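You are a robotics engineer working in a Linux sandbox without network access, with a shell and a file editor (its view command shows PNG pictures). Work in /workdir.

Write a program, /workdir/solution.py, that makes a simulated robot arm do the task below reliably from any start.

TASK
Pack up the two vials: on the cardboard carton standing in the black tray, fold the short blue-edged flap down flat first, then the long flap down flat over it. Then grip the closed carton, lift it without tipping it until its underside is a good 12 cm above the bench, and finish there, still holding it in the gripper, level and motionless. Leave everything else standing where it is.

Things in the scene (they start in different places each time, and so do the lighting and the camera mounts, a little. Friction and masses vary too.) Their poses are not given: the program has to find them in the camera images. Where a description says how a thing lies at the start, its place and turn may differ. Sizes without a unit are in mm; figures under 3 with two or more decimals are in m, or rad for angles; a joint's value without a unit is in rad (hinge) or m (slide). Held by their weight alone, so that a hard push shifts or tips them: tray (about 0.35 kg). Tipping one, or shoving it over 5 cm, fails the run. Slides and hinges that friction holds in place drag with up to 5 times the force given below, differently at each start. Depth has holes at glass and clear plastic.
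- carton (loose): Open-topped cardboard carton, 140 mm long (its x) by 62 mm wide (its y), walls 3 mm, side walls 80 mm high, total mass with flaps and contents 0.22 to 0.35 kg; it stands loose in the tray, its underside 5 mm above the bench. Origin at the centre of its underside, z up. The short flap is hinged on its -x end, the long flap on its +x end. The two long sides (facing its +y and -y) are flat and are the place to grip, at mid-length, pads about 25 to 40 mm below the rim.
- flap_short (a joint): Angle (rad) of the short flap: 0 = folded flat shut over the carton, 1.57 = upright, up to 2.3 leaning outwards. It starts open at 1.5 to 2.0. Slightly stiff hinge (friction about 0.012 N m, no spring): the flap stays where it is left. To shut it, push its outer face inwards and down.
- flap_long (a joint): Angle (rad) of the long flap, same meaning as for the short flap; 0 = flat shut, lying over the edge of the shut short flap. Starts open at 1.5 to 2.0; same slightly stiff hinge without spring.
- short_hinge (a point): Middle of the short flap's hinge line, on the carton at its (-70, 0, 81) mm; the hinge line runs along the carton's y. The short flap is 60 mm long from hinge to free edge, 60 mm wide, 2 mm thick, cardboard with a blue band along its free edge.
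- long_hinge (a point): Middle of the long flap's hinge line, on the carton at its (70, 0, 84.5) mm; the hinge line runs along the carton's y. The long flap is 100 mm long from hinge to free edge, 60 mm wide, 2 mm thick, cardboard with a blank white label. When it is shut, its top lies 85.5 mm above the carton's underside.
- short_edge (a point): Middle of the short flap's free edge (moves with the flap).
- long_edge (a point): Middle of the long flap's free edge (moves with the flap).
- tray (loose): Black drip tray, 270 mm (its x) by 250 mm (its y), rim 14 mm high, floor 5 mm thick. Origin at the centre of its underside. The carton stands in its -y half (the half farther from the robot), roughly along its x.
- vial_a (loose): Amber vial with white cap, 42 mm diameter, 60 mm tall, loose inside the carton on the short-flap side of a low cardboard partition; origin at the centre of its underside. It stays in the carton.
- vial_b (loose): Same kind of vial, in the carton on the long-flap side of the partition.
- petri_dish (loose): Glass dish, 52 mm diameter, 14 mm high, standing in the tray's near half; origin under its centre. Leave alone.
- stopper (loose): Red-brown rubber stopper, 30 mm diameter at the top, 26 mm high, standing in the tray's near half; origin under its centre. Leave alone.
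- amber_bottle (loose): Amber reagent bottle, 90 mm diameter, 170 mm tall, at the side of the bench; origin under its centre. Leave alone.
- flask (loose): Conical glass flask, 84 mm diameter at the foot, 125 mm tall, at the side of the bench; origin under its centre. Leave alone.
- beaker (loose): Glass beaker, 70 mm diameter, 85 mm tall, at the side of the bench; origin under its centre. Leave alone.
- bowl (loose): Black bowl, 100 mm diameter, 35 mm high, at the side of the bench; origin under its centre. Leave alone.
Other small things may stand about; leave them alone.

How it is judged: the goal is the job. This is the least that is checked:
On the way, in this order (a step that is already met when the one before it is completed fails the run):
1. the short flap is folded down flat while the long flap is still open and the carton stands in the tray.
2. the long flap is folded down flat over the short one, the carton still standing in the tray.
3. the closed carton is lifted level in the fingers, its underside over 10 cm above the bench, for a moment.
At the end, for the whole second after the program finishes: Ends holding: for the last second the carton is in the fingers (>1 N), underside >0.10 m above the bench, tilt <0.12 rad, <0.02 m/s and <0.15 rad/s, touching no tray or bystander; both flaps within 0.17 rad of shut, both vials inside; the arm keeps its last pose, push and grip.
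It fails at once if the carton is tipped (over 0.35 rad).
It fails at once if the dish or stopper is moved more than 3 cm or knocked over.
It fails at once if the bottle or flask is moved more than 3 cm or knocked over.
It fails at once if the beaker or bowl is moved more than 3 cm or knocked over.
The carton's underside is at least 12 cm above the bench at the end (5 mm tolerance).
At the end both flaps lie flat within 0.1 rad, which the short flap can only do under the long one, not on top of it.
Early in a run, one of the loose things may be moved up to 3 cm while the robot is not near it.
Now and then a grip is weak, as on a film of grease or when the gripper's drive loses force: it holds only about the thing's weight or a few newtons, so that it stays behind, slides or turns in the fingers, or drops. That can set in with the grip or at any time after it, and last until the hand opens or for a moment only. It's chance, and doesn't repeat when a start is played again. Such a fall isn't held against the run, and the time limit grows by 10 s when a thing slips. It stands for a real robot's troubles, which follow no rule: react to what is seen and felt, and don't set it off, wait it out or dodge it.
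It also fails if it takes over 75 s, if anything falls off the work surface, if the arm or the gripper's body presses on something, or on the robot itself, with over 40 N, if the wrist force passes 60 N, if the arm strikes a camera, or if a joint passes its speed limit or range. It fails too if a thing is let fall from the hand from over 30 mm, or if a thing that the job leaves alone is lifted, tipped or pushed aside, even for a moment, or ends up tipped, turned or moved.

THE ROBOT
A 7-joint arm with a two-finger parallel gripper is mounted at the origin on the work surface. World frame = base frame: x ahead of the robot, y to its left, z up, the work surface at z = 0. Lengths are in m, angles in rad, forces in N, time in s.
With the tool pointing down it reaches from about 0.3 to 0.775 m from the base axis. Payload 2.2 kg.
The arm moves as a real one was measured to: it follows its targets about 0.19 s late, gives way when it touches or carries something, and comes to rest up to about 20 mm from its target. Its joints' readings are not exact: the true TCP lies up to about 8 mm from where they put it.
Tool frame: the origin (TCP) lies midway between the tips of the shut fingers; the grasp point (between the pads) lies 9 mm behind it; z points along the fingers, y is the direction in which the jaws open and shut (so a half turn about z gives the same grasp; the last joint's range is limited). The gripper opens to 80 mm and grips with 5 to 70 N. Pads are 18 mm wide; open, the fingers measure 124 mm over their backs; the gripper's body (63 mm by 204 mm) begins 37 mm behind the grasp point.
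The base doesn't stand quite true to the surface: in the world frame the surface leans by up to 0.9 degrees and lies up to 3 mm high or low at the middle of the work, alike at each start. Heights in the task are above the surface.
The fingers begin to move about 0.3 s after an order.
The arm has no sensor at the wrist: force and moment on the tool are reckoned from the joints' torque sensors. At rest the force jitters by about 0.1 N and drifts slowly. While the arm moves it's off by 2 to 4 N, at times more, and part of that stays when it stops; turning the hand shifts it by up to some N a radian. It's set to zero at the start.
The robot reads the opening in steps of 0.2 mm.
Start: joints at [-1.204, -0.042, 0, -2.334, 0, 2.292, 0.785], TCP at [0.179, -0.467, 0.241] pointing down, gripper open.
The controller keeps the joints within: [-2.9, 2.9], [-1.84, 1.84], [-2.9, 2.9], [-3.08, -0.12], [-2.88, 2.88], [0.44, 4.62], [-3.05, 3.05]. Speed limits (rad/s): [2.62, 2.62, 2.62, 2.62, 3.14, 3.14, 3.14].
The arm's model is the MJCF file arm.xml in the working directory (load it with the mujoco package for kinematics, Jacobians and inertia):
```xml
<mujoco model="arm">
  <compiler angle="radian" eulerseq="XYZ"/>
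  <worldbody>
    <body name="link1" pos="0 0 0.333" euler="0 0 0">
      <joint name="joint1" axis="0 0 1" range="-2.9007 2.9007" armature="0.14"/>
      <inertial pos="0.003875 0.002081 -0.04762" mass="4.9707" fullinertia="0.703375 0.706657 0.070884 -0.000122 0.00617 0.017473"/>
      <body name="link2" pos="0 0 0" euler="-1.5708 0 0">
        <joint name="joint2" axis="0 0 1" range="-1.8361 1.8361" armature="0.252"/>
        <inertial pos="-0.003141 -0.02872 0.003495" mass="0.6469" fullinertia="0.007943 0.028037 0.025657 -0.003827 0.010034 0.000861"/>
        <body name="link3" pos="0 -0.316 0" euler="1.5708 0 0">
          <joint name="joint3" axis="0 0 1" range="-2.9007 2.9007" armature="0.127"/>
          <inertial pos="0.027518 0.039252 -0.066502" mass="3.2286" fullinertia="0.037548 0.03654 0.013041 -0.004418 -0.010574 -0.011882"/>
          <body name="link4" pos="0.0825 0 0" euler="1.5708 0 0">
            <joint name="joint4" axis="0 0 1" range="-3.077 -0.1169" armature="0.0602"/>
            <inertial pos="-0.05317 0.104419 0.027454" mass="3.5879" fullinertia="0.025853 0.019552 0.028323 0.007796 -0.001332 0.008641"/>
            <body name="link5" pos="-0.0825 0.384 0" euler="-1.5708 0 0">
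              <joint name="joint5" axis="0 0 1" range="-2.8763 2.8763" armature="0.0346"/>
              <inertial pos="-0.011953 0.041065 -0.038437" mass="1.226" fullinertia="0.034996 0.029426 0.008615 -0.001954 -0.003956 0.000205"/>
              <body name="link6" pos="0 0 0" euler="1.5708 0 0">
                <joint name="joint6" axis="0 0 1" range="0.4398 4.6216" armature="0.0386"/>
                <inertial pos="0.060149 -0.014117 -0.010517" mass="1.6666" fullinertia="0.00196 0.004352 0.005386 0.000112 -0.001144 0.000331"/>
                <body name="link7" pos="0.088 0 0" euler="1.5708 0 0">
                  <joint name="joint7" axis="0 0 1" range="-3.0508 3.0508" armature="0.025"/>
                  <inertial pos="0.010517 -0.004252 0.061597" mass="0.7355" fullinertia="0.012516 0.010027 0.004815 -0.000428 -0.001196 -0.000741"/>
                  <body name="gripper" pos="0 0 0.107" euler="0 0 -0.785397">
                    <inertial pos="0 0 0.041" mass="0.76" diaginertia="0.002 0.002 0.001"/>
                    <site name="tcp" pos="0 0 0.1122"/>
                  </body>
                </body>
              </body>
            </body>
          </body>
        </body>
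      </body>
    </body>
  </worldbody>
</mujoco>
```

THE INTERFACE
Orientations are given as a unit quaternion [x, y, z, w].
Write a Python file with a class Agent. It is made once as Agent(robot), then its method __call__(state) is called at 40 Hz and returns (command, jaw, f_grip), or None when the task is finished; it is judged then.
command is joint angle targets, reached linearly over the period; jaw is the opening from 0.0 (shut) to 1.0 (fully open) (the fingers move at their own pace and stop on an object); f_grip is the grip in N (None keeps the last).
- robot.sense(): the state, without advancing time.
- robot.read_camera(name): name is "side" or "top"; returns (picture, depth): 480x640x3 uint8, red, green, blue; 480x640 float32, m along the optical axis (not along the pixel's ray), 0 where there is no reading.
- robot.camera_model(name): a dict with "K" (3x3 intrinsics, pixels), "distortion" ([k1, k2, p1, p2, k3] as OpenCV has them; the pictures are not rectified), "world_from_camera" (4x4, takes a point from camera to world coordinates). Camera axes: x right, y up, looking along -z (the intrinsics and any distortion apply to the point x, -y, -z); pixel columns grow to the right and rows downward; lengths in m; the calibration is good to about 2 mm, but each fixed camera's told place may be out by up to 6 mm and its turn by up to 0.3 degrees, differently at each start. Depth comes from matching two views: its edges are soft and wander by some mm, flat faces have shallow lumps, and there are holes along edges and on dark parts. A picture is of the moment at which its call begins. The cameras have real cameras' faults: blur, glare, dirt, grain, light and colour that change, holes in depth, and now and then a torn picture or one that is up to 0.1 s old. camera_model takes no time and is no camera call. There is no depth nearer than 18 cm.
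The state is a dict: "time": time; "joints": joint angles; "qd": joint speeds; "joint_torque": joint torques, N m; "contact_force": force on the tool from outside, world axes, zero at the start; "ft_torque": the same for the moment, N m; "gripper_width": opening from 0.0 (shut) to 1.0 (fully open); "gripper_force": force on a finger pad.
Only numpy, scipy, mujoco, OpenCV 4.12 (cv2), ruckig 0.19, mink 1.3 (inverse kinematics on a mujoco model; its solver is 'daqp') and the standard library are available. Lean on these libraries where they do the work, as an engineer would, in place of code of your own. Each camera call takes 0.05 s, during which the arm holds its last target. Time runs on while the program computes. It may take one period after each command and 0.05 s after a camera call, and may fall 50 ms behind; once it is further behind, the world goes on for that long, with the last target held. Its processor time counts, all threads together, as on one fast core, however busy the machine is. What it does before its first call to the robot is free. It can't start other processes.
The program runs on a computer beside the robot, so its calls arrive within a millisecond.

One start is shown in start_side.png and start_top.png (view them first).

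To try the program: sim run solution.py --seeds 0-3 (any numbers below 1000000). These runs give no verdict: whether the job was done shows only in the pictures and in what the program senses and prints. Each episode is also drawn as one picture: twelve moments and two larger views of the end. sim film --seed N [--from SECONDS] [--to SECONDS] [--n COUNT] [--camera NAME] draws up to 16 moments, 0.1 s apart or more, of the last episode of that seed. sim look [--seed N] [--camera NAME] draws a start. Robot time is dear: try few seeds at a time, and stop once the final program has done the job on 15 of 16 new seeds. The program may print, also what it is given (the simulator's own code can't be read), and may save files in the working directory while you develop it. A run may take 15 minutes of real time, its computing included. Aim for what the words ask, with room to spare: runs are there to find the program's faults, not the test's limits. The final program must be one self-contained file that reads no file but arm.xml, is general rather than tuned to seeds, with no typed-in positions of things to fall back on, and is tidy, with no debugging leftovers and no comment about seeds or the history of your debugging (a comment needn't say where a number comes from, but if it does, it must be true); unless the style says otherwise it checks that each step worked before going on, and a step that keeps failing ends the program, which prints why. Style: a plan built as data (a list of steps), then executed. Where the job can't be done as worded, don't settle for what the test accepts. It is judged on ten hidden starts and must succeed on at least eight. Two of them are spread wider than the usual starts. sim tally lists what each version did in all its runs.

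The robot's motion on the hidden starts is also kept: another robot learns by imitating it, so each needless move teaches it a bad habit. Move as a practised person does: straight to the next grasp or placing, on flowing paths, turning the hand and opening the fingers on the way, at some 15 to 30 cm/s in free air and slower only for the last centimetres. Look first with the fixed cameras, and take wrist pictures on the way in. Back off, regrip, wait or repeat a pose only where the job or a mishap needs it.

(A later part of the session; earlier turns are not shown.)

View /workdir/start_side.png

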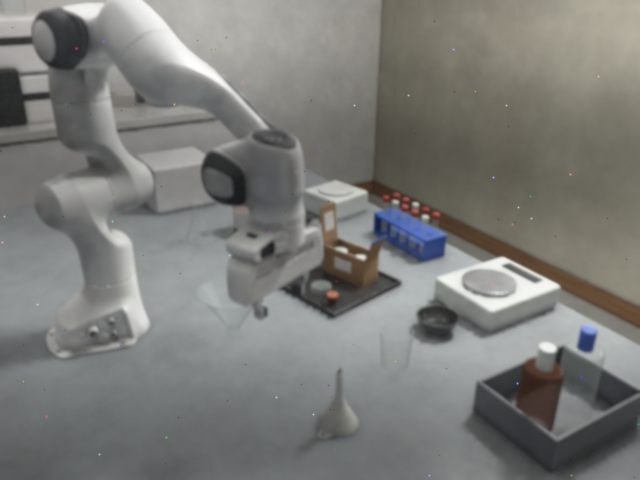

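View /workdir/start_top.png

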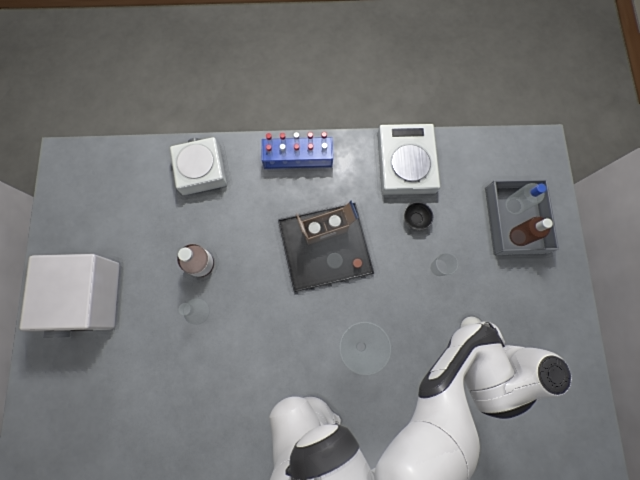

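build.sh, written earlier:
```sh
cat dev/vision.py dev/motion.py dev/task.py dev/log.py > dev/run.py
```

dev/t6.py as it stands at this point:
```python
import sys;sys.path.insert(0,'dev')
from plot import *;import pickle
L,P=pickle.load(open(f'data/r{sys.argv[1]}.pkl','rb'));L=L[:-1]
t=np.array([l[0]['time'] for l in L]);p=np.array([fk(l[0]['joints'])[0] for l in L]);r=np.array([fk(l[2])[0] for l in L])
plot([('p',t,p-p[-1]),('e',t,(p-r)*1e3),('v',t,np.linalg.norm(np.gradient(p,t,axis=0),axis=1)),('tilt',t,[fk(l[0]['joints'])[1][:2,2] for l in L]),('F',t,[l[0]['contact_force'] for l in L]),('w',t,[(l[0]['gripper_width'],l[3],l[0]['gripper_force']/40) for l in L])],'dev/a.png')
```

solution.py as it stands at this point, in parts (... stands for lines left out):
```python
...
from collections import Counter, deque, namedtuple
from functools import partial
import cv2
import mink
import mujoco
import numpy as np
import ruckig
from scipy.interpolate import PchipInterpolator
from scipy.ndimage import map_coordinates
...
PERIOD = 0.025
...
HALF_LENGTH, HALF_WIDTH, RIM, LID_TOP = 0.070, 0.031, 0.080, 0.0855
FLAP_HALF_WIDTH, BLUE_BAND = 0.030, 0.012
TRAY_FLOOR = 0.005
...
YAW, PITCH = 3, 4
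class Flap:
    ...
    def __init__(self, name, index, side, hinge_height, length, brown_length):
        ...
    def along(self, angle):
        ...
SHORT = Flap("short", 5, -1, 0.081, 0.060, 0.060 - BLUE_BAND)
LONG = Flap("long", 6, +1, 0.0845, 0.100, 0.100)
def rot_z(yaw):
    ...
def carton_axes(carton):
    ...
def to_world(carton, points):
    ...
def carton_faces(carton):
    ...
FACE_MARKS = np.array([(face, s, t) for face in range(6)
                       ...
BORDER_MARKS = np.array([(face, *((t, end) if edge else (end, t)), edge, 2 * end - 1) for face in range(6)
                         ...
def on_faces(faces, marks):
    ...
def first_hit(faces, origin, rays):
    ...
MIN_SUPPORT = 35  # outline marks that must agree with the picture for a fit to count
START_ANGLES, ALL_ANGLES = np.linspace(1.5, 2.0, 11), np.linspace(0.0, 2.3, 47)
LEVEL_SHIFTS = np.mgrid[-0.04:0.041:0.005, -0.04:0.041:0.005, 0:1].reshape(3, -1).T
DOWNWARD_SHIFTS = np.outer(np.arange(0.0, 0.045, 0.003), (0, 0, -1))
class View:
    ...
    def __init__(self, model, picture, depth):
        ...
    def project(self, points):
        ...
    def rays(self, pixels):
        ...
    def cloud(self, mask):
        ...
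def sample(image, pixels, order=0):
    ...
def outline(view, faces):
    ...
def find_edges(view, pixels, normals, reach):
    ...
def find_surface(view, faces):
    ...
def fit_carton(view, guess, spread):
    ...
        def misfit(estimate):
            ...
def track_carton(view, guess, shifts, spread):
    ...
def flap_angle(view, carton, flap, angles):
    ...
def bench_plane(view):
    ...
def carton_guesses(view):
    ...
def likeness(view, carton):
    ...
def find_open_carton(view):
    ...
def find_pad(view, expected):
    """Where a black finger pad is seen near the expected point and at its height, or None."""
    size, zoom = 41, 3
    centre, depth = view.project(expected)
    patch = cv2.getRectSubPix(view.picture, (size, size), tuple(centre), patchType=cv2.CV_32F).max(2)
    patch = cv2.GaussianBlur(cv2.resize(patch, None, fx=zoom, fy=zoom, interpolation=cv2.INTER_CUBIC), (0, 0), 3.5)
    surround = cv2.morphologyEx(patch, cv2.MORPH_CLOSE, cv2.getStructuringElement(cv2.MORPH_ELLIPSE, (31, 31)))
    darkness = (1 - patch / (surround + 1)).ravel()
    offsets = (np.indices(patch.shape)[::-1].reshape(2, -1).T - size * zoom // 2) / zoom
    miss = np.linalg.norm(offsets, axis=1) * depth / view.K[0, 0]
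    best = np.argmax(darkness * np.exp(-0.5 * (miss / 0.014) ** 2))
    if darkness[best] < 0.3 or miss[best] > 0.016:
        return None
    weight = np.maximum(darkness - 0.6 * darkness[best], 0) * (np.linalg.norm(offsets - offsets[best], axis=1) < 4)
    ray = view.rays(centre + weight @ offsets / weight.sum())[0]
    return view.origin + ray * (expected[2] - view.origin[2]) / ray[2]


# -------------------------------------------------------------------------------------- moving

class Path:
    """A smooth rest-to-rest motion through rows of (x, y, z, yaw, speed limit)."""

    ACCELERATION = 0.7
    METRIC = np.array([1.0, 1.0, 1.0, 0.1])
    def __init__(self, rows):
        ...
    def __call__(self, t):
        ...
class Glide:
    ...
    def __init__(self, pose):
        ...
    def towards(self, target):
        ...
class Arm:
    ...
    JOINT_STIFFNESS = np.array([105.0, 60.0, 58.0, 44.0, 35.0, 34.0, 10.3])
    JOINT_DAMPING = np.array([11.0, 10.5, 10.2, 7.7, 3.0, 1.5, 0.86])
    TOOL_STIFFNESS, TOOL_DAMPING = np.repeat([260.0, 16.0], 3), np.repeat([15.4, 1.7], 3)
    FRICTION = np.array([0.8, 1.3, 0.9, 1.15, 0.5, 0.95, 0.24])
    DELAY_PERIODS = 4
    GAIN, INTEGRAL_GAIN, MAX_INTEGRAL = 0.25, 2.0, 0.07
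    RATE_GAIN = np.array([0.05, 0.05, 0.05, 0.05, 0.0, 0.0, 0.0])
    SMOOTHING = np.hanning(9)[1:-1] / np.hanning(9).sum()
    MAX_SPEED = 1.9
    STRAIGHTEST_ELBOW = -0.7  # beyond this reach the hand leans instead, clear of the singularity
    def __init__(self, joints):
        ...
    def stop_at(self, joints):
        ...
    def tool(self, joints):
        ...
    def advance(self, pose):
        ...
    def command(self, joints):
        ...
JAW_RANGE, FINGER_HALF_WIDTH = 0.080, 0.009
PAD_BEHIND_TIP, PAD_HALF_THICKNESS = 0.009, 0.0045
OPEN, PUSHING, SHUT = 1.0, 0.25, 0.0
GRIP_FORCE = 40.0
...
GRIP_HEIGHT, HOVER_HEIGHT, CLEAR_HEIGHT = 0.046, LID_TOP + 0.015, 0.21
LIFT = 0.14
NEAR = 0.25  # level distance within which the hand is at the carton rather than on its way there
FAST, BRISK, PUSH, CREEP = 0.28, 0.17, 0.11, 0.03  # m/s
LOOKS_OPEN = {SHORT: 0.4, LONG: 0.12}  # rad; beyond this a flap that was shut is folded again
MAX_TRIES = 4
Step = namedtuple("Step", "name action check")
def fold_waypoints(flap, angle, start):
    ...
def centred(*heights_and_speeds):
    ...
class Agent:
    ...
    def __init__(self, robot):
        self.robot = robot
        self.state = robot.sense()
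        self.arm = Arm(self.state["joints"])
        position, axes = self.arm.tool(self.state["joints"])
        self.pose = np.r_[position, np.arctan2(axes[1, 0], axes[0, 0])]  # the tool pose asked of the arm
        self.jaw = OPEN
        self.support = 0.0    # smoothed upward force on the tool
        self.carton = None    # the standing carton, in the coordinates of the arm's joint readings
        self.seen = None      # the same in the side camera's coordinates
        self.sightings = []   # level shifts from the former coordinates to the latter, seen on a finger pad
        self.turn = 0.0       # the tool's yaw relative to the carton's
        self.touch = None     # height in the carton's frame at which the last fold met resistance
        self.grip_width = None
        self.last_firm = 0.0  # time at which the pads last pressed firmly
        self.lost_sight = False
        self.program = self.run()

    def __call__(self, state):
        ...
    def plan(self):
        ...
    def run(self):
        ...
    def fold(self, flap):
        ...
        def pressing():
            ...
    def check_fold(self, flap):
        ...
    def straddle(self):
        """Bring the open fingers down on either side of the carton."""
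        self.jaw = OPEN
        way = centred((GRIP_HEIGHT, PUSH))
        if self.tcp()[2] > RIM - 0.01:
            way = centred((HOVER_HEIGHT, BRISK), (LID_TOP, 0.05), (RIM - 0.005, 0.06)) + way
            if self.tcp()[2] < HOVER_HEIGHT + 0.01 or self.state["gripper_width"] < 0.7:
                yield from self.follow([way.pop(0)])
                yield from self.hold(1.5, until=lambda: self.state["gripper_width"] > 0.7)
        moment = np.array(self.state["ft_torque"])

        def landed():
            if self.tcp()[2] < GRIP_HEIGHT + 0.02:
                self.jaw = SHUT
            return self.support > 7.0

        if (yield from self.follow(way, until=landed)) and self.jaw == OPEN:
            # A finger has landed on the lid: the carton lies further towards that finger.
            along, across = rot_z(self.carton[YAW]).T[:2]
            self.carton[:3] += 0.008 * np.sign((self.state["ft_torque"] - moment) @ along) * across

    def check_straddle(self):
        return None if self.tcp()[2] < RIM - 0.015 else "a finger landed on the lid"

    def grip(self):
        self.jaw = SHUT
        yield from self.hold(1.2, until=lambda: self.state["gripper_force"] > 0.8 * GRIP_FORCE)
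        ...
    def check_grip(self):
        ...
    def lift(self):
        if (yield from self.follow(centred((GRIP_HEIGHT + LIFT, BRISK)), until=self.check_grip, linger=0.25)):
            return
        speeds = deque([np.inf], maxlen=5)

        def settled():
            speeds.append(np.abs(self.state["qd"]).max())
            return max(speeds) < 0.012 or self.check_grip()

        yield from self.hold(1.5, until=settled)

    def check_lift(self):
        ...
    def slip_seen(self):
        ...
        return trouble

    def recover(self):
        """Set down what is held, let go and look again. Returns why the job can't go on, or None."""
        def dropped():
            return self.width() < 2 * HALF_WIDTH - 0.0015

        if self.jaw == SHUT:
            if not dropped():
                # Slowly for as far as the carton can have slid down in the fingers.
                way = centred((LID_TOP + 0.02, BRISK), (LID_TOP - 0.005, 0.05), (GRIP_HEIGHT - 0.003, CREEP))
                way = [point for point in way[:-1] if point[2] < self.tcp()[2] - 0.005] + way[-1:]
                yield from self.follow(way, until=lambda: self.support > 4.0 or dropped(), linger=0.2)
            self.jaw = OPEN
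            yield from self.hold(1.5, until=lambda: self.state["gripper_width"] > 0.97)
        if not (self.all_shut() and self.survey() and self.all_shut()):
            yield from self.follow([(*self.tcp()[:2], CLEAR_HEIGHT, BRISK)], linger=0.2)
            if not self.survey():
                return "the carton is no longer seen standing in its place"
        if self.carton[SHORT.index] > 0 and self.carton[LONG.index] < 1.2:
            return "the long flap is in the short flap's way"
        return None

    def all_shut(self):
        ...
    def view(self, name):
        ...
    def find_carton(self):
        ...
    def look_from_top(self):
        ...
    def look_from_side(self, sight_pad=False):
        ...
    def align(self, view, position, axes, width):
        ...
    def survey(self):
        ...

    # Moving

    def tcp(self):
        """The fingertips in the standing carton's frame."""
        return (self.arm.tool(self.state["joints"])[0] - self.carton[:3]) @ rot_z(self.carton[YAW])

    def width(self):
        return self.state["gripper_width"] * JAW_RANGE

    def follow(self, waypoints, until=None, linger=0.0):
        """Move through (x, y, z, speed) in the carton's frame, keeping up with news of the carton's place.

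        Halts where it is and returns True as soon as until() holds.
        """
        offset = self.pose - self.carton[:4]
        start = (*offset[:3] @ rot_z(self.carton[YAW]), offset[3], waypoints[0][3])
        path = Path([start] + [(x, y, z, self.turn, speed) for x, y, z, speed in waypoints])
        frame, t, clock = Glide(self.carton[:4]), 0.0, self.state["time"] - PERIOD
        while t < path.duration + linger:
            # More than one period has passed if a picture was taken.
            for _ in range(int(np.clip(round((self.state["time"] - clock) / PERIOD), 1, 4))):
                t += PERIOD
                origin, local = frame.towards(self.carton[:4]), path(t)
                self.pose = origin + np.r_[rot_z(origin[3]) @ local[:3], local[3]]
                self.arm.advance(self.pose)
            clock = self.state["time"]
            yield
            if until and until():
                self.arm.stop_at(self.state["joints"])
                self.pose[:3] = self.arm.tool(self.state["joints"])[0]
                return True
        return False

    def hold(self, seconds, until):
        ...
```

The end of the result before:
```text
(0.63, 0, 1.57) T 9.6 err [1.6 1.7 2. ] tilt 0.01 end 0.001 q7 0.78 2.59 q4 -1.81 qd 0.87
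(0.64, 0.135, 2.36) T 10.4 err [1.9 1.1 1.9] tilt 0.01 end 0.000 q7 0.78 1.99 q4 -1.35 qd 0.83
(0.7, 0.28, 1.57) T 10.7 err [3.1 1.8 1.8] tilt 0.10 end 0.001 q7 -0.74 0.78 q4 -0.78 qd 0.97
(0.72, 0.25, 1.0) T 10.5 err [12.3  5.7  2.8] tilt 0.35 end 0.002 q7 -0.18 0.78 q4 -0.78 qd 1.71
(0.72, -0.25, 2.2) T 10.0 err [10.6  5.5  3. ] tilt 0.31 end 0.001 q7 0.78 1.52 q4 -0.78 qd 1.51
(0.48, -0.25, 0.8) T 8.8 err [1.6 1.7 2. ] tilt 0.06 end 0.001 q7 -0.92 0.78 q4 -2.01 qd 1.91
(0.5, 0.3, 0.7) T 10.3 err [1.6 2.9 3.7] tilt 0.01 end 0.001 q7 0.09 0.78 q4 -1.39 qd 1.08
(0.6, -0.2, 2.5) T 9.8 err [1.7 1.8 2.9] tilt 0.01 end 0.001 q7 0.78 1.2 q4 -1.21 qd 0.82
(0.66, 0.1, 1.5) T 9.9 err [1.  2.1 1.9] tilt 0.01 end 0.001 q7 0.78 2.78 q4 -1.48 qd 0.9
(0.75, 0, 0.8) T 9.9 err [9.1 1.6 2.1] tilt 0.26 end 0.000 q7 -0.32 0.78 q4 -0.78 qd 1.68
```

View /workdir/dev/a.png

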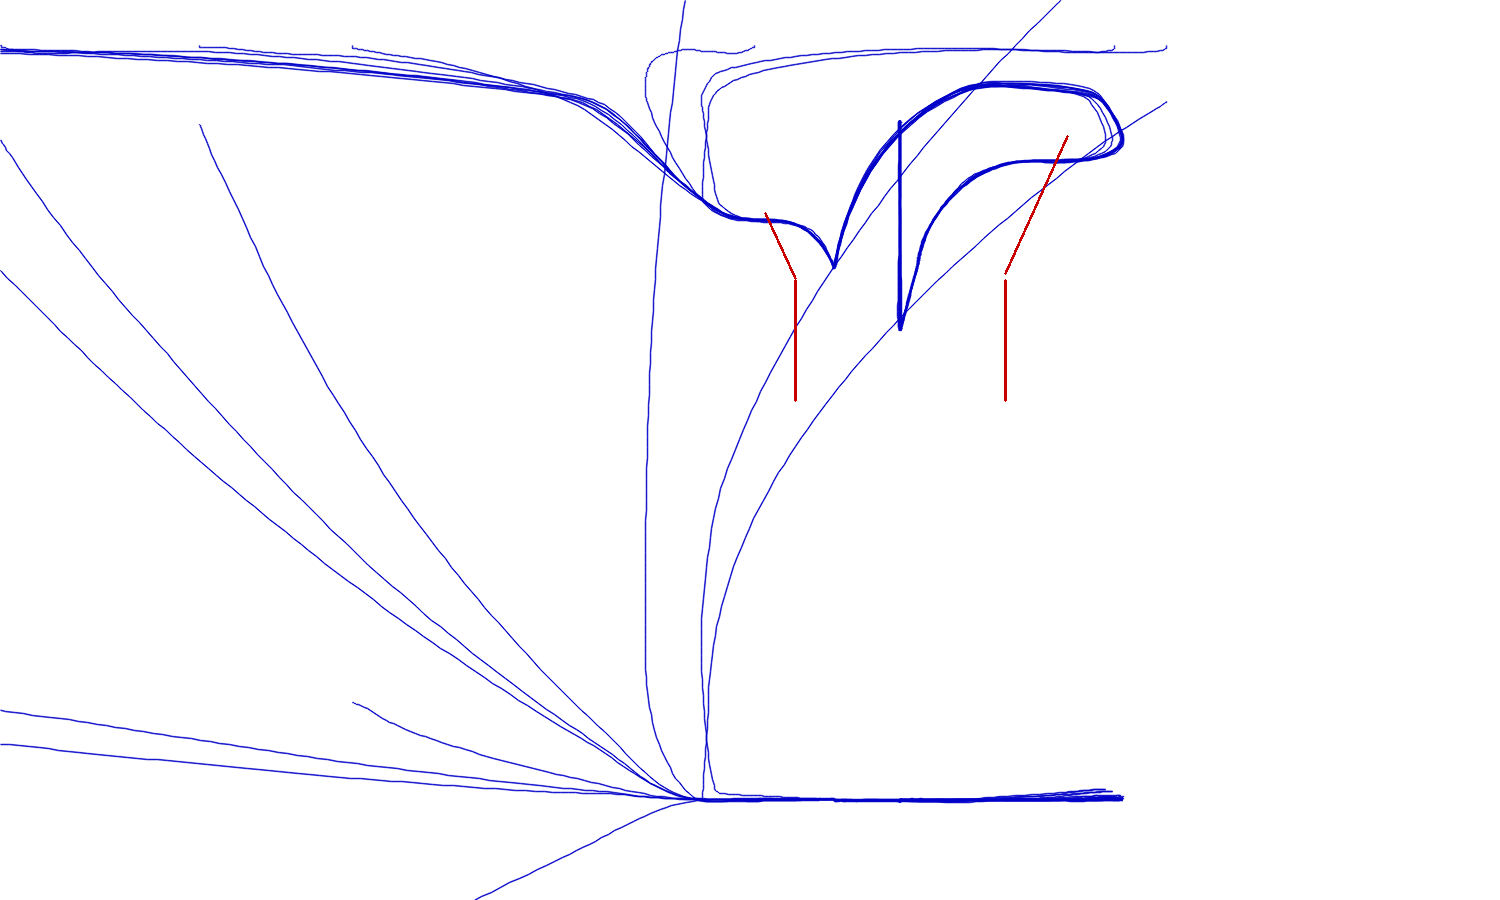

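```bash
cd /workdir; sed -i 's/METRIC = np.array(\[1.0, 1.0, 1.0, 0.1\])/METRIC = np.array([1.0, 1.0, 1.0, 0.15])  # a radian of yaw counts as this many metres/' solution.py
cat > dev/fault.py <<'E'
_Log = Agent
MODE = {2763605: 'moved_early land+', 3028018: 'moved_late land-', 2729567: 'stay', 2855815: 'miss_short miss_long'}
class Agent(_Log):
    def __init__(s, r): super().__init__(r); s.m = set(MODE[s._id].split()); print(s.m); s.n = 0; s.fake = False
    def take(s, k):
        if k in s.m: s.m.remove(k); print('inject', k, round(s.state['time'], 2)); return True
    def find_carton(s):
        r = super().find_carton()
        if s.take('moved_early'): s.carton[:2] += (.022, .02)
        return r
    def look_from_side(s, **k):
        if s.seen is not None and s.take('moved_late'): s.carton[:2] += (-.02, .022); s.seen[:2] += (-.02, .022)
        return super().look_from_side(**k)
    def straddle(s):
        for k, d in (('land+', .013), ('land-', -.013)):
            if s.take(k): s.carton[:3] += d * rot_z(s.carton[3])[:, 1]
        yield from super().straddle()
        print('straddled', s.tcp(), s.state['ft_torque'] @ rot_z(s.carton[3]), s.state['contact_force'] @ rot_z(s.carton[3]))
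        if s.take('stay'): s.fake = True
    def fold(s, flap):
        d = s.take('miss_' + flap.name)
        if d:
            s.jaw, s.touch = PUSHING, None
            way = fold_waypoints(flap, s.carton[flap.index], s.tcp()); way[:, 1] -= .075
            yield from s.follow(way, linger=.3)
        else: yield from super().fold(flap)
        print('folded', flap.name, s.touch, s.carton[5:])
    def __call__(s, st):
        if s.fake:
            st = dict(st, gripper_width=.765, gripper_force=40.)
            if s.tcp()[2] > .088: s.fake = False
        out = super().__call__(st)
        if out and (s.fake or ('stay' in s.m and out[1] == 0)): out = (out[0], .85, out[2])
        return out
E
mkdir -p data/v2; mv data/r*.pkl data/v2; sh dev/build.sh dev/fault.py; sim run dev/run.py --seeds 9-12
```

```text
seed 9: ran (13.25 s)
  peaks (forces smoothed over 0.04 s; joint_speed as a share of its limit): {'wrist_N': 14.72, 'joint_speed': 0.28}
  printed:
    id 2763605
    {'moved_early', 'land+'}
    inject moved_early 0.05
    start [ 0.6349 -0.1     0.005   1.5192 -0.      1.8506  1.6268] turn -3
    folded short 0.08146927670279999 [1.8506 1.6268]
    folded long 0.08572626676791816 [0.     1.6268]
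    inject land+ 7.25
    straddled [-0.0002  0.0062  0.0843] [-0.2241 -0.2193  0.2322] [1.3124 3.513  8.7769]
    Could not reach round the carton: a finger landed on the lid.
    straddled [-0.0002  0.0018  0.0548] [ 0.0952  0.1095 -0.0535] [-1.0715  0.2861 -2.2705]
    first pad touch, off-centre mm 1.7 tcp [-0.0001  0.0006  0.0456] sight [9.1 6.6 6.5]
    Done: the carton is shut and held up.
    end 11.9 [0.0004 0.0011 0.1874] [ 0.6282 -0.0961  0.0047  1.5192 -0.      0.      0.    ] moved [-0.0298 -0.016  -0.0003 -0.0066] side moved [0.0023 0.0034] pics 9
seed 10: ran (13.12 s)
  peaks (forces smoothed over 0.04 s; joint_speed as a share of its limit): {'wrist_N': 8.45, 'joint_speed': 0.3}
  printed:
    id 3028018
    {'moved_late', 'land-'}
    start [ 0.6456 -0.107   0.005   1.4627 -0.      1.7722  1.6528] turn -3
    inject moved_late 2.35
    folded short 0.08153123715720537 [1.7722 1.6528]
    folded long 0.08575656664515803 [0.     1.6528]
    inject land- 7.17
    straddled [-0.0011 -0.0072  0.0797] [ 1.6948 -0.1353 -0.1496] [ 1.6023  3.8725 19.0052]
    Could not reach round the carton: a finger landed on the lid.
    straddled [0.0009 0.0009 0.0553] [ 0.0326 -0.0234  0.0067] [0.5445 1.0161 0.5386]
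    first pad touch, off-centre mm 1.7 tcp [ 0.0007 -0.0002  0.0458] sight [7.6 4.  4.1]
    Done: the carton is shut and held up.
    end 11.775 [-0.0001  0.0012  0.1875] [ 0.6496 -0.1059  0.0048  1.4627 -0.      0.      0.    ] moved [ 0.0041  0.0012 -0.0002  0.    ] side moved [-0.0001  0.0016] pics 9
seed 11: ran (16.1 s)
  peaks (forces smoothed over 0.04 s; joint_speed as a share of its limit): {'wrist_N': 21.24, 'joint_speed': 0.4}
  printed:
    id 2729567
    {'stay'}
    start [0.5337 0.0833 0.005  1.4801 0.     1.9184 1.7323] turn 0
    folded short 0.08174806089938295 [1.9184 1.7323]
    folded long 0.08588203552671826 [0.     1.7323]
    straddled [ 0.0007 -0.      0.0549] [ 0.098   0.0089 -0.1165] [ 1.8754 -1.4341  0.9129]
    inject stay 9.57
    first pad touch, off-centre mm 0.1 tcp [ 0.0008 -0.0002  0.0529] sight [7.5 4.9 5.2]
    Could not lift the carton: the fingers are 68.0 mm apart.
    straddled [-0.0005  0.0009  0.0538] [ 0.0934  0.0016 -0.1008] [ 2.0099 -1.2482  1.3402]
    first pad touch, off-centre mm 7.5 tcp [ 0.0004 -0.0005  0.0462] sight [7.5 4.9 5.2]
    Done: the carton is shut and held up.
    end 14.75 [-0.001   0.0011  0.1874] [0.5531 0.0875 0.0051 1.4801 0.     0.     0.    ] moved [0.0195 0.0042 0.0001 0.    ] side moved [0.0111 0.0049] pics 9
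seed 12: ran (22.75 s)
  peaks (forces smoothed over 0.04 s; joint_speed as a share of its limit): {'wrist_N': 7.26, 'joint_speed': 0.38}
  printed:
    id 2855815
    {'miss_short', 'miss_long'}
    inject miss_short 0.05
    folded short None [1.5    1.5887]
    Could not fold the short flap: the fingers came down without meeting it.
    start [ 0.6196  0.0918  0.005   1.2486 -0.      1.65    1.55  ] turn 0
    folded short 0.08253674407402253 [1.65 1.55]
    inject miss_long 9.18
    folded long None [0.   1.55]
    Could not fold the long flap: the fingers came down without meeting it.
    folded long 0.08597158062951443 [0.  1.7]
    straddled [-0.0005  0.0003  0.055 ] [ 0.4813 -0.0606 -0.0383] [ 0.0273 -0.5507  1.6038]
    first pad touch, off-centre mm 0.5 tcp [ 0.0001 -0.0007  0.0456] sight [16.6 13.2 13.4]
    Done: the carton is shut and held up.
    end 21.4 [-0.0009  0.001   0.1873] [ 0.6245  0.0927  0.006   1.2486 -0.      0.      0.    ] moved [0.0049 0.001  0.001  0.    ] side moved [0.0019 0.002 ] pics 7
seed 9 drawn, picture: /workdir/pics/film_34_9.png
seed 10 drawn, picture: /workdir/pics/film_34_10.png
seed 11 drawn, picture: /workdir/pics/film_34_11.png
seed 12 drawn, picture: /workdir/pics/film_34_12.png
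4 run
```

```bash
cd /workdir; python dev/t6.py 2729567; cat > dev/t14.py <<'E'
import sys;sys.path[:0]=['.','dev']
import pickle
from solution import *
L,P=pickle.load(open(f'data/r{sys.argv[1]}.pkl','rb'));r=[]
for i,p in list(enumerate(P))[5:]:
    v=View(p['m'],*p['f']);c=P[min(i+1,len(P)-1)]['seen'];u,vv=v.project(c[:3]+[0,0,.1])[0].astype(int);w=60;k=4
    im=cv2.warpAffine(v.picture[...,::-1],np.array([[k,0,-(u-w)*k],[0,k,-(vv-w)*k]],float),(480,480),flags=2)
    for q in outline(v,carton_faces(c))[1]: cv2.circle(im,tuple(np.round((q-[u-w,vv-w])*k).astype(int)),1,(0,255,0),-1)
    cv2.putText(im,'%.2f'%p['st']['time'],(2,14),0,.5,(0,255,255));r.append(im)
cv2.imwrite('dev/b.png',np.hstack(r[-4:]))
E
python dev/t14.py 2729567
```

View /workdir/dev/b.png

View /workdir/dev/a.png

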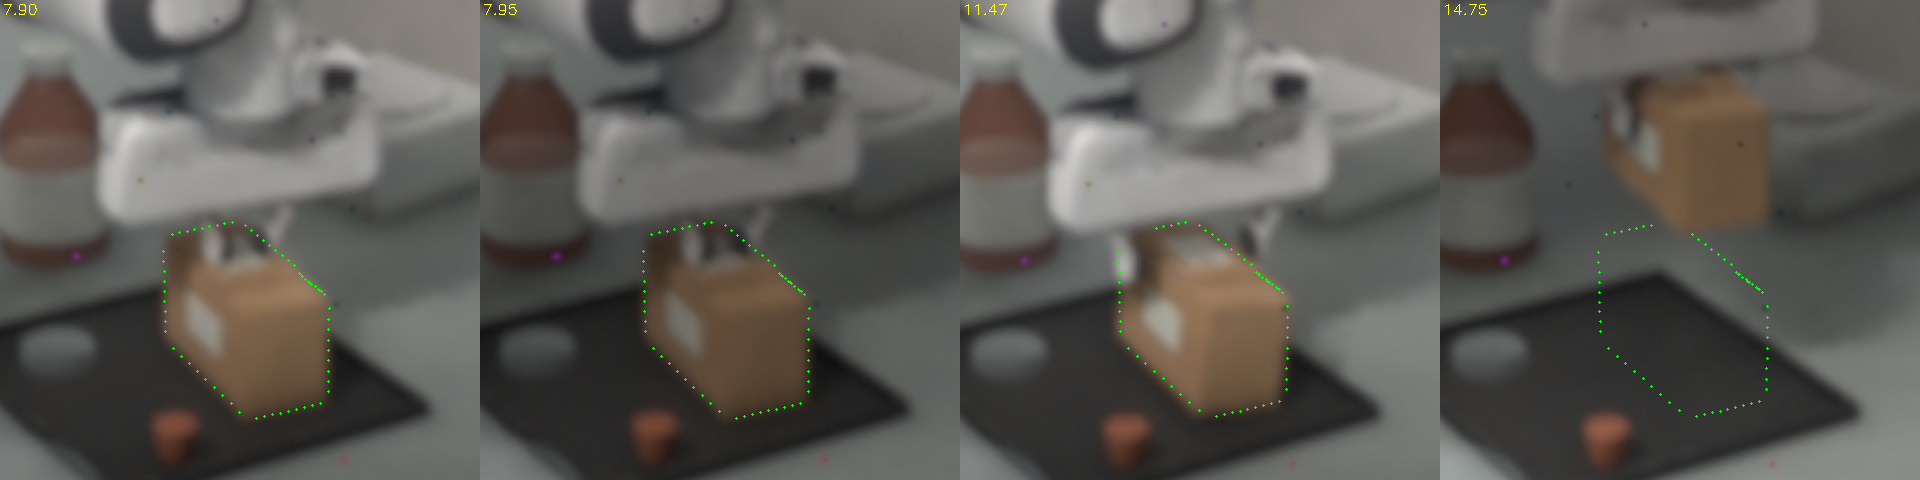

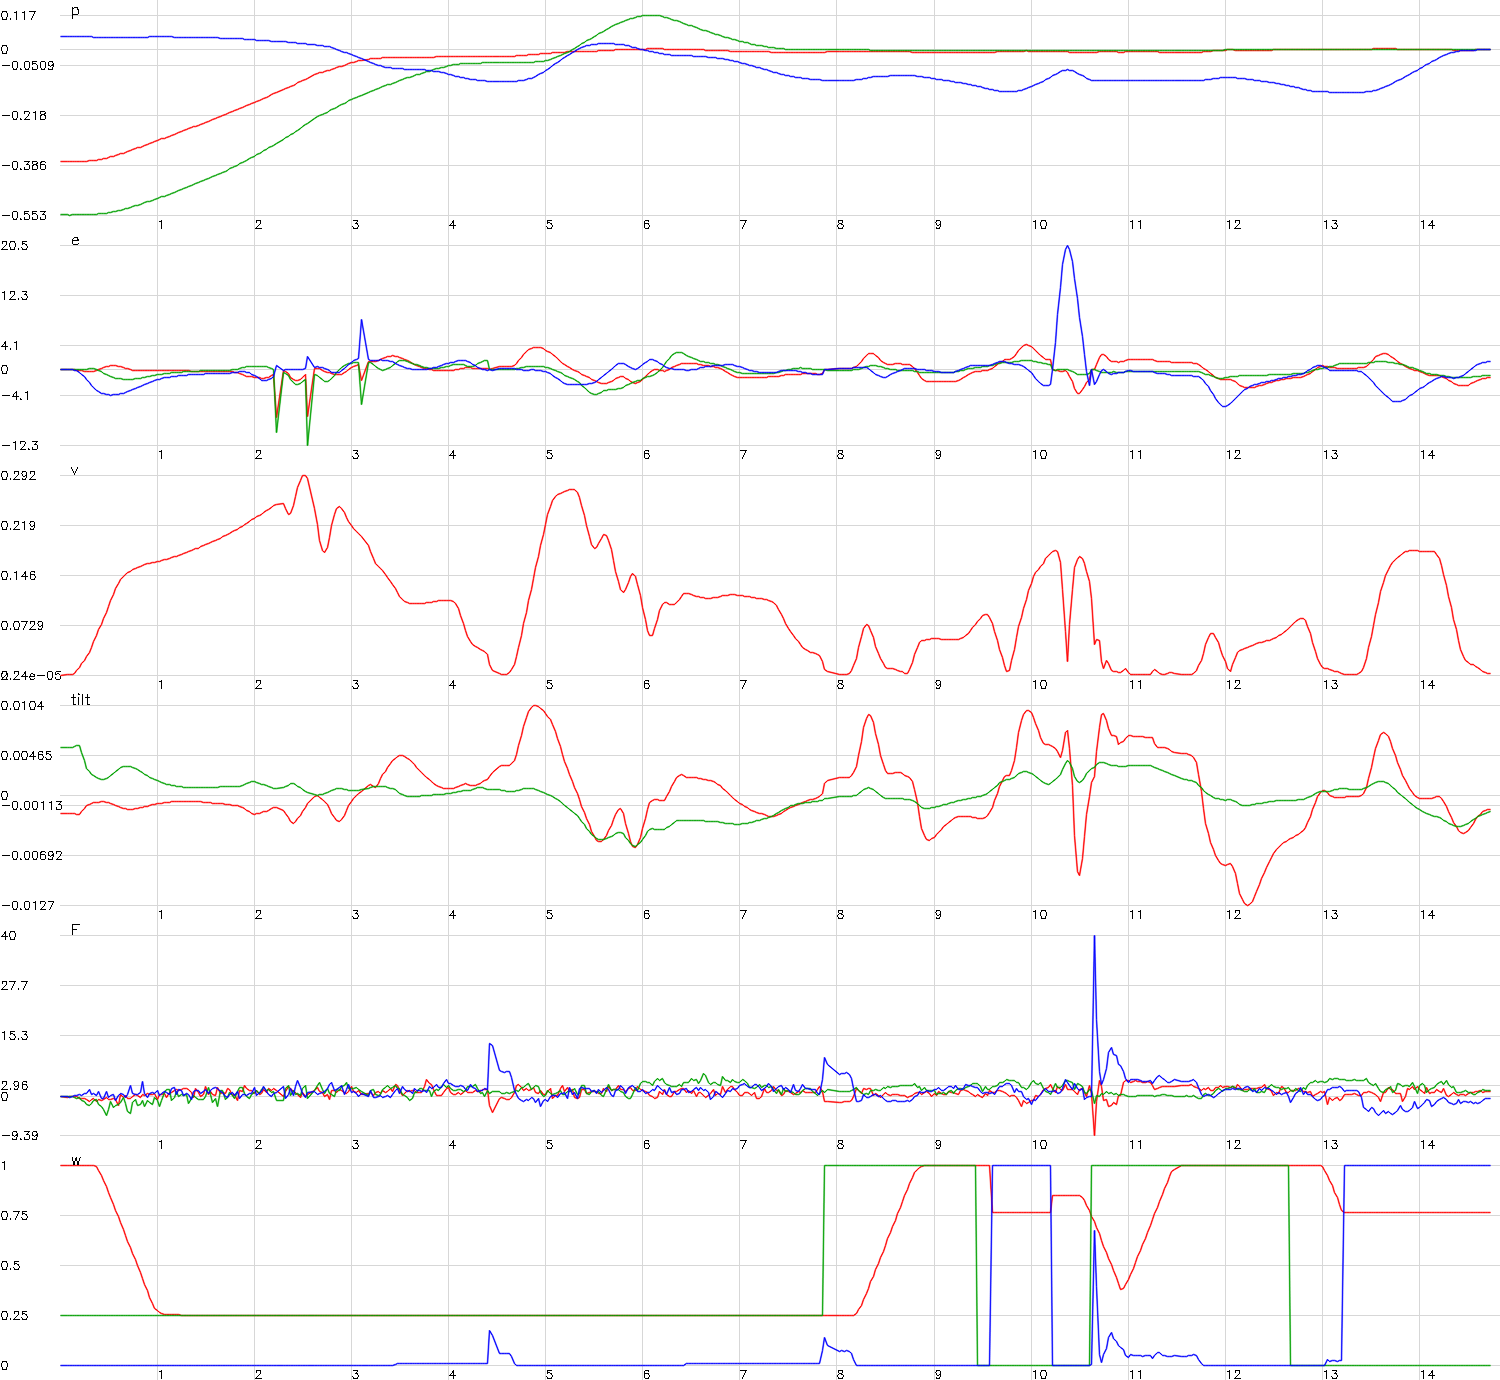

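```bash
cd /workdir; python - <<'E'
s=open('solution.py').read()
def rep(a,b):
    global s
    assert s.count(a)==1,a
    s=s.replace(a,b)
def between(a,b,new):
    global s
    i=s.index(a);j=s.index(b,i);s=s[:i]+new+s[j:]
rep("def follow(self, waypoints, until=None, linger=0.0):","def follow(self, waypoints, until=None, linger=0.0, coast=False):")
rep("Halts where it is and returns True as soon as until() holds.","Returns True as soon as until() holds, and then halts on the spot or coasts to a stop.")
rep('''                self.arm.stop_at(self.state["joints"])
                self.pose[:3] = self.arm.tool(self.state["joints"])[0]
''','''                if not coast:
                    self.arm.stop_at(self.state["joints"])
                    self.pose[:3] = self.arm.tool(self.state["joints"])[0]
''')
rep('''        if (yield from self.follow(centred((GRIP_HEIGHT + LIFT, BRISK)), until=self.check_grip, linger=0.25)):
''','''        way = centred((GRIP_HEIGHT + LIFT, BRISK))
        if (yield from self.follow(way, until=self.check_grip, linger=0.25, coast=True)):
''')
between("            # A finger has landed","    def check_straddle",'''            # A finger has landed on the lid. The moment tells which; if it misled, try the other side.
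            along, across = rot_z(self.carton[YAW]).T[:2]
            if self.sidestep == 0:
                self.sidestep = 0.011 * np.sign((self.state["ft_torque"] - moment) @ along)
            else:
                self.sidestep = -np.sign(self.sidestep) * (abs(self.sidestep) + 0.011)
            self.carton[:3] += self.sidestep * across
        else:
            self.sidestep = 0.0

''')
rep("        self.grip_width = None\n","        self.sidestep = 0.0   # the last shift across the carton after a finger landed on it\n        self.grip_width = None\n")
between("        def dropped():","        if not (self.all_shut()",'''        def dropped():
            return abs(self.width() - self.grip_width) > 0.001

        if self.jaw == SHUT and abs(self.width() - 2 * HALF_WIDTH) < 0.004 and not dropped():
            # Slowly for as far as the carton can have slid down in the fingers.
            way = centred((LID_TOP + 0.02, BRISK), (LID_TOP - 0.005, 0.05), (GRIP_HEIGHT - 0.003, CREEP))
            way = [point for point in way[:-1] if point[2] < self.goal()[2] - 0.005] + way[-1:]
            yield from self.follow(way, until=lambda: self.support > 4.0 or dropped(), linger=0.2)
        letting_go = self.jaw == SHUT
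        if letting_go:
            self.jaw = OPEN
            yield from self.hold(1.5, until=lambda: self.state["gripper_width"] > 0.97)
        if self.all_shut() and RIM - 0.01 < self.tcp()[2] < HOVER_HEIGHT:
            yield from self.follow([(*self.goal()[:2], HOVER_HEIGHT, BRISK)], linger=0.25)
''')
rep('''        letting_go = self.jaw == SHUT
        if letting_go:
''','''        if self.jaw == SHUT:
''')
rep("[(*self.tcp()[:2], CLEAR_HEIGHT, BRISK)]","[(*self.goal()[:2], CLEAR_HEIGHT, BRISK)]")
rep('''    def width(self):''','''    def goal(self):
        """Where in that frame the fingertips were last sent."""
        return (self.pose[:3] - self.carton[:3]) @ rot_z(self.carton[YAW])

    def width(self):''')
rep('''        offset = self.pose - self.carton[:4]
        start = (*offset[:3] @ rot_z(self.carton[YAW]), offset[3], waypoints[0][3])
''','''        start = (*self.goal(), self.pose[3] - self.carton[YAW], waypoints[0][3])
''')
rep("self.grip_width = None","self.grip_width = 0.0")
open('solution.py','w').write(s)
s=open('dev/fault.py').read()
s=s.replace("MODE = {2763605: 'moved_early land+', 3028018: 'moved_late land-', 2729567: 'stay', 2855815: 'miss_short miss_long'}","MODE = {2763605: 'stay', 3028018: 'land- weak', 2729567: 'slid'}")
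s=s[:s.index("    def __call__")]+'''    def lift(s):
        s.weak = s.take('weak'); s.slid = s.take('slid'); s.t0 = s.state['time']
        yield from super().lift()
        s.weak = False
    def recover(s):
        r = yield from super().recover(); print('recovered', round(s.state['time'], 2), s.tcp(), s.carton); return r
    def __call__(s, st):
        if s.fake:
            st = dict(st, gripper_width=.765, gripper_force=40.)
            if s.tcp()[2] > .086: s.fake = False; s.blind = st['time'] + .45
        elif st['time'] < getattr(s, 'blind', 0): st = dict(st, gripper_width=.7)
        if getattr(s, 'weak', 0) and st['time'] > s.t0 + .7: st = dict(st, gripper_force=3.)
        if getattr(s, 'slid', 0) and st['time'] < s.t0 + .42: st = dict(st, gripper_width=.765, gripper_force=40.)
        if 'slid' in s.m and s.jaw == 0 and s.tcp()[2] < .048: st = dict(st, gripper_width=.765, gripper_force=40.)
        if getattr(s, 'slid', 0) and st['time'] < s.t0 + 1.: st = dict(st, gripper_width=.765, gripper_force=40.)
        out = super().__call__(st)
        if out and (s.fake or ('stay' in s.m and out[1] == 0)): out = (out[0], .82, out[2])
        if out and out[1] == 0 and ('slid' in s.m or (getattr(s, 'slid', 0) and st['time'] < s.t0 + .04)): out = (out[0], .82, out[2])
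        return out
'''
open('dev/fault.py','w').write(s)
E
sh dev/build.sh dev/fault.py; sim run dev/run.py --seeds 9-11
```

```text
seed 9: ran (14.33 s, 0.06 s of it while the program computed)
  peaks (forces smoothed over 0.04 s; joint_speed as a share of its limit): {'wrist_N': 7.75, 'joint_speed': 0.28}
  printed:
    id 2763605
    {'stay'}
    start [ 0.636  -0.1002  0.005   1.5258 -0.      1.8506  1.6268] turn -3
    folded short 0.08142706893949173 [1.8506 1.6268]
    folded long 0.08577956792032901 [0.     1.6268]
    straddled [-0.0007  0.0007  0.055 ] [ 0.0069  0.0226 -0.0181] [-0.3818  0.2506 -0.6656]
    inject stay 8.72
    first pad touch, off-centre mm 0.1 tcp [-0.0007  0.0005  0.0531] sight [9.6 6.7 6.5]
    Could not lift the carton: the fingers are 56.0 mm apart.
    recovered 9.9 [0.0003 0.0006 0.1289] [ 0.6302 -0.0982  0.0047  1.5258 -0.      0.      0.    ]
    straddled [0.0004 0.001  0.0545] [-0.0173  0.0097 -0.0152] [-1.0211  0.8942 -0.6861]
    first pad touch, off-centre mm 0.5 tcp [ 0.0001 -0.0001  0.0454] sight [9.6 6.7 6.5]
    Done: the carton is shut and held up.
    end 12.925 [0.0004 0.0011 0.1874] [ 0.6302 -0.0982  0.0047  1.5258 -0.      0.      0.    ] moved [-0.0059  0.002  -0.0003  0.    ] side moved [-0.0007  0.0018] pics 9
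seed 10: ran (17.5 s)
  peaks (forces smoothed over 0.04 s; joint_speed as a share of its limit): {'wrist_N': 8.41, 'joint_speed': 0.3}
  printed:
    id 3028018
    {'weak', 'land-'}
    start [ 0.6456 -0.107   0.005   1.4627 -0.      1.7722  1.6528] turn -3
    folded short 0.08153375220195651 [1.7722 1.6528]
    folded long 0.08575716209055417 [0.     1.6528]
    inject land- 7.17
    straddled [-0.0011 -0.0103  0.0795] [ 1.7147 -0.1427 -0.132 ] [ 1.4373  5.0839 11.2504]
    Could not reach round the carton: a finger landed on the lid.
    recovered 9.07 [-0.0011 -0.0099  0.0999] [ 0.6482 -0.1056  0.0048  1.4627 -0.      0.      0.    ]
    straddled [0.0005 0.0009 0.0552] [ 0.1404  0.0129 -0.1807] [1.463  0.2646 0.9846]
    first pad touch, off-centre mm 0.5 tcp [ 0.0005 -0.0003  0.0456] sight [7.4 4.2 4.1]
    inject weak 10.7
    Could not lift the carton: the grip is only 3 N.
    recovered 14.03 [ 0.0003 -0.0006  0.0447] [ 0.6487 -0.1061  0.0048  1.4627 -0.      0.      0.    ]
    straddled [ 0.0003 -0.0005  0.0443] [ 0.0941 -0.0149 -0.0558] [0.7005 0.4636 0.6213]
    first pad touch, off-centre mm 1.7 tcp [-0.0004 -0.0025  0.0474] sight [7.4 4.2 4.1]
    Done: the carton is shut and held up.
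    end 16.15 [-0.0002  0.0015  0.1874] [ 0.6487 -0.1061  0.0048  1.4627 -0.      0.      0.    ] moved [ 0.0031  0.0009 -0.0002  0.    ] side moved [0.0018 0.001 ] pics 10
seed 11: ran (17.02 s)
  peaks (forces smoothed over 0.04 s; joint_speed as a share of its limit): {'wrist_N': 10.22, 'joint_speed': 0.4}
  printed:
    id 2729567
    {'slid'}
    start [0.5337 0.0833 0.005  1.4801 0.     1.9184 1.7323] turn 0
    folded short 0.08174806089938295 [1.9184 1.7323]
    folded long 0.08588203552671826 [0.     1.7323]
    straddled [ 0.0007 -0.      0.0549] [ 0.098   0.0089 -0.1165] [ 1.8754 -1.4341  0.9129]
    inject slid 9.75
    first pad touch, off-centre mm 0.1 tcp [ 0.0014 -0.0016  0.0472] sight [7.5 4.9 5.2]
    Could not lift the carton: it has slid 19 mm in the fingers.
    recovered 13.38 [ 0.0001 -0.0041  0.0664] [0.5428 0.0843 0.0051 1.4801 0.     0.     0.    ]
    straddled [-0.0004 -0.0017  0.057 ] [ 0.0845  0.0967 -0.1175] [ 1.2248 -1.6254 -0.6805]
    first pad touch, off-centre mm 1.7 tcp [ 0.0005 -0.0011  0.0476] sight [7.5 4.9 5.2]
    Done: the carton is shut and held up.
    end 15.675 [-0.001   0.0012  0.1875] [0.5428 0.0843 0.0051 1.4801 0.     0.     0.    ] moved [0.0092 0.001  0.0001 0.    ] side moved [0.0008 0.0017] pics 12
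seed 9 drawn, picture: /workdir/pics/film_37_9.png
seed 10 drawn, picture: /workdir/pics/film_37_10.png
seed 11 drawn, picture: /workdir/pics/film_37_11.png
3 run
```

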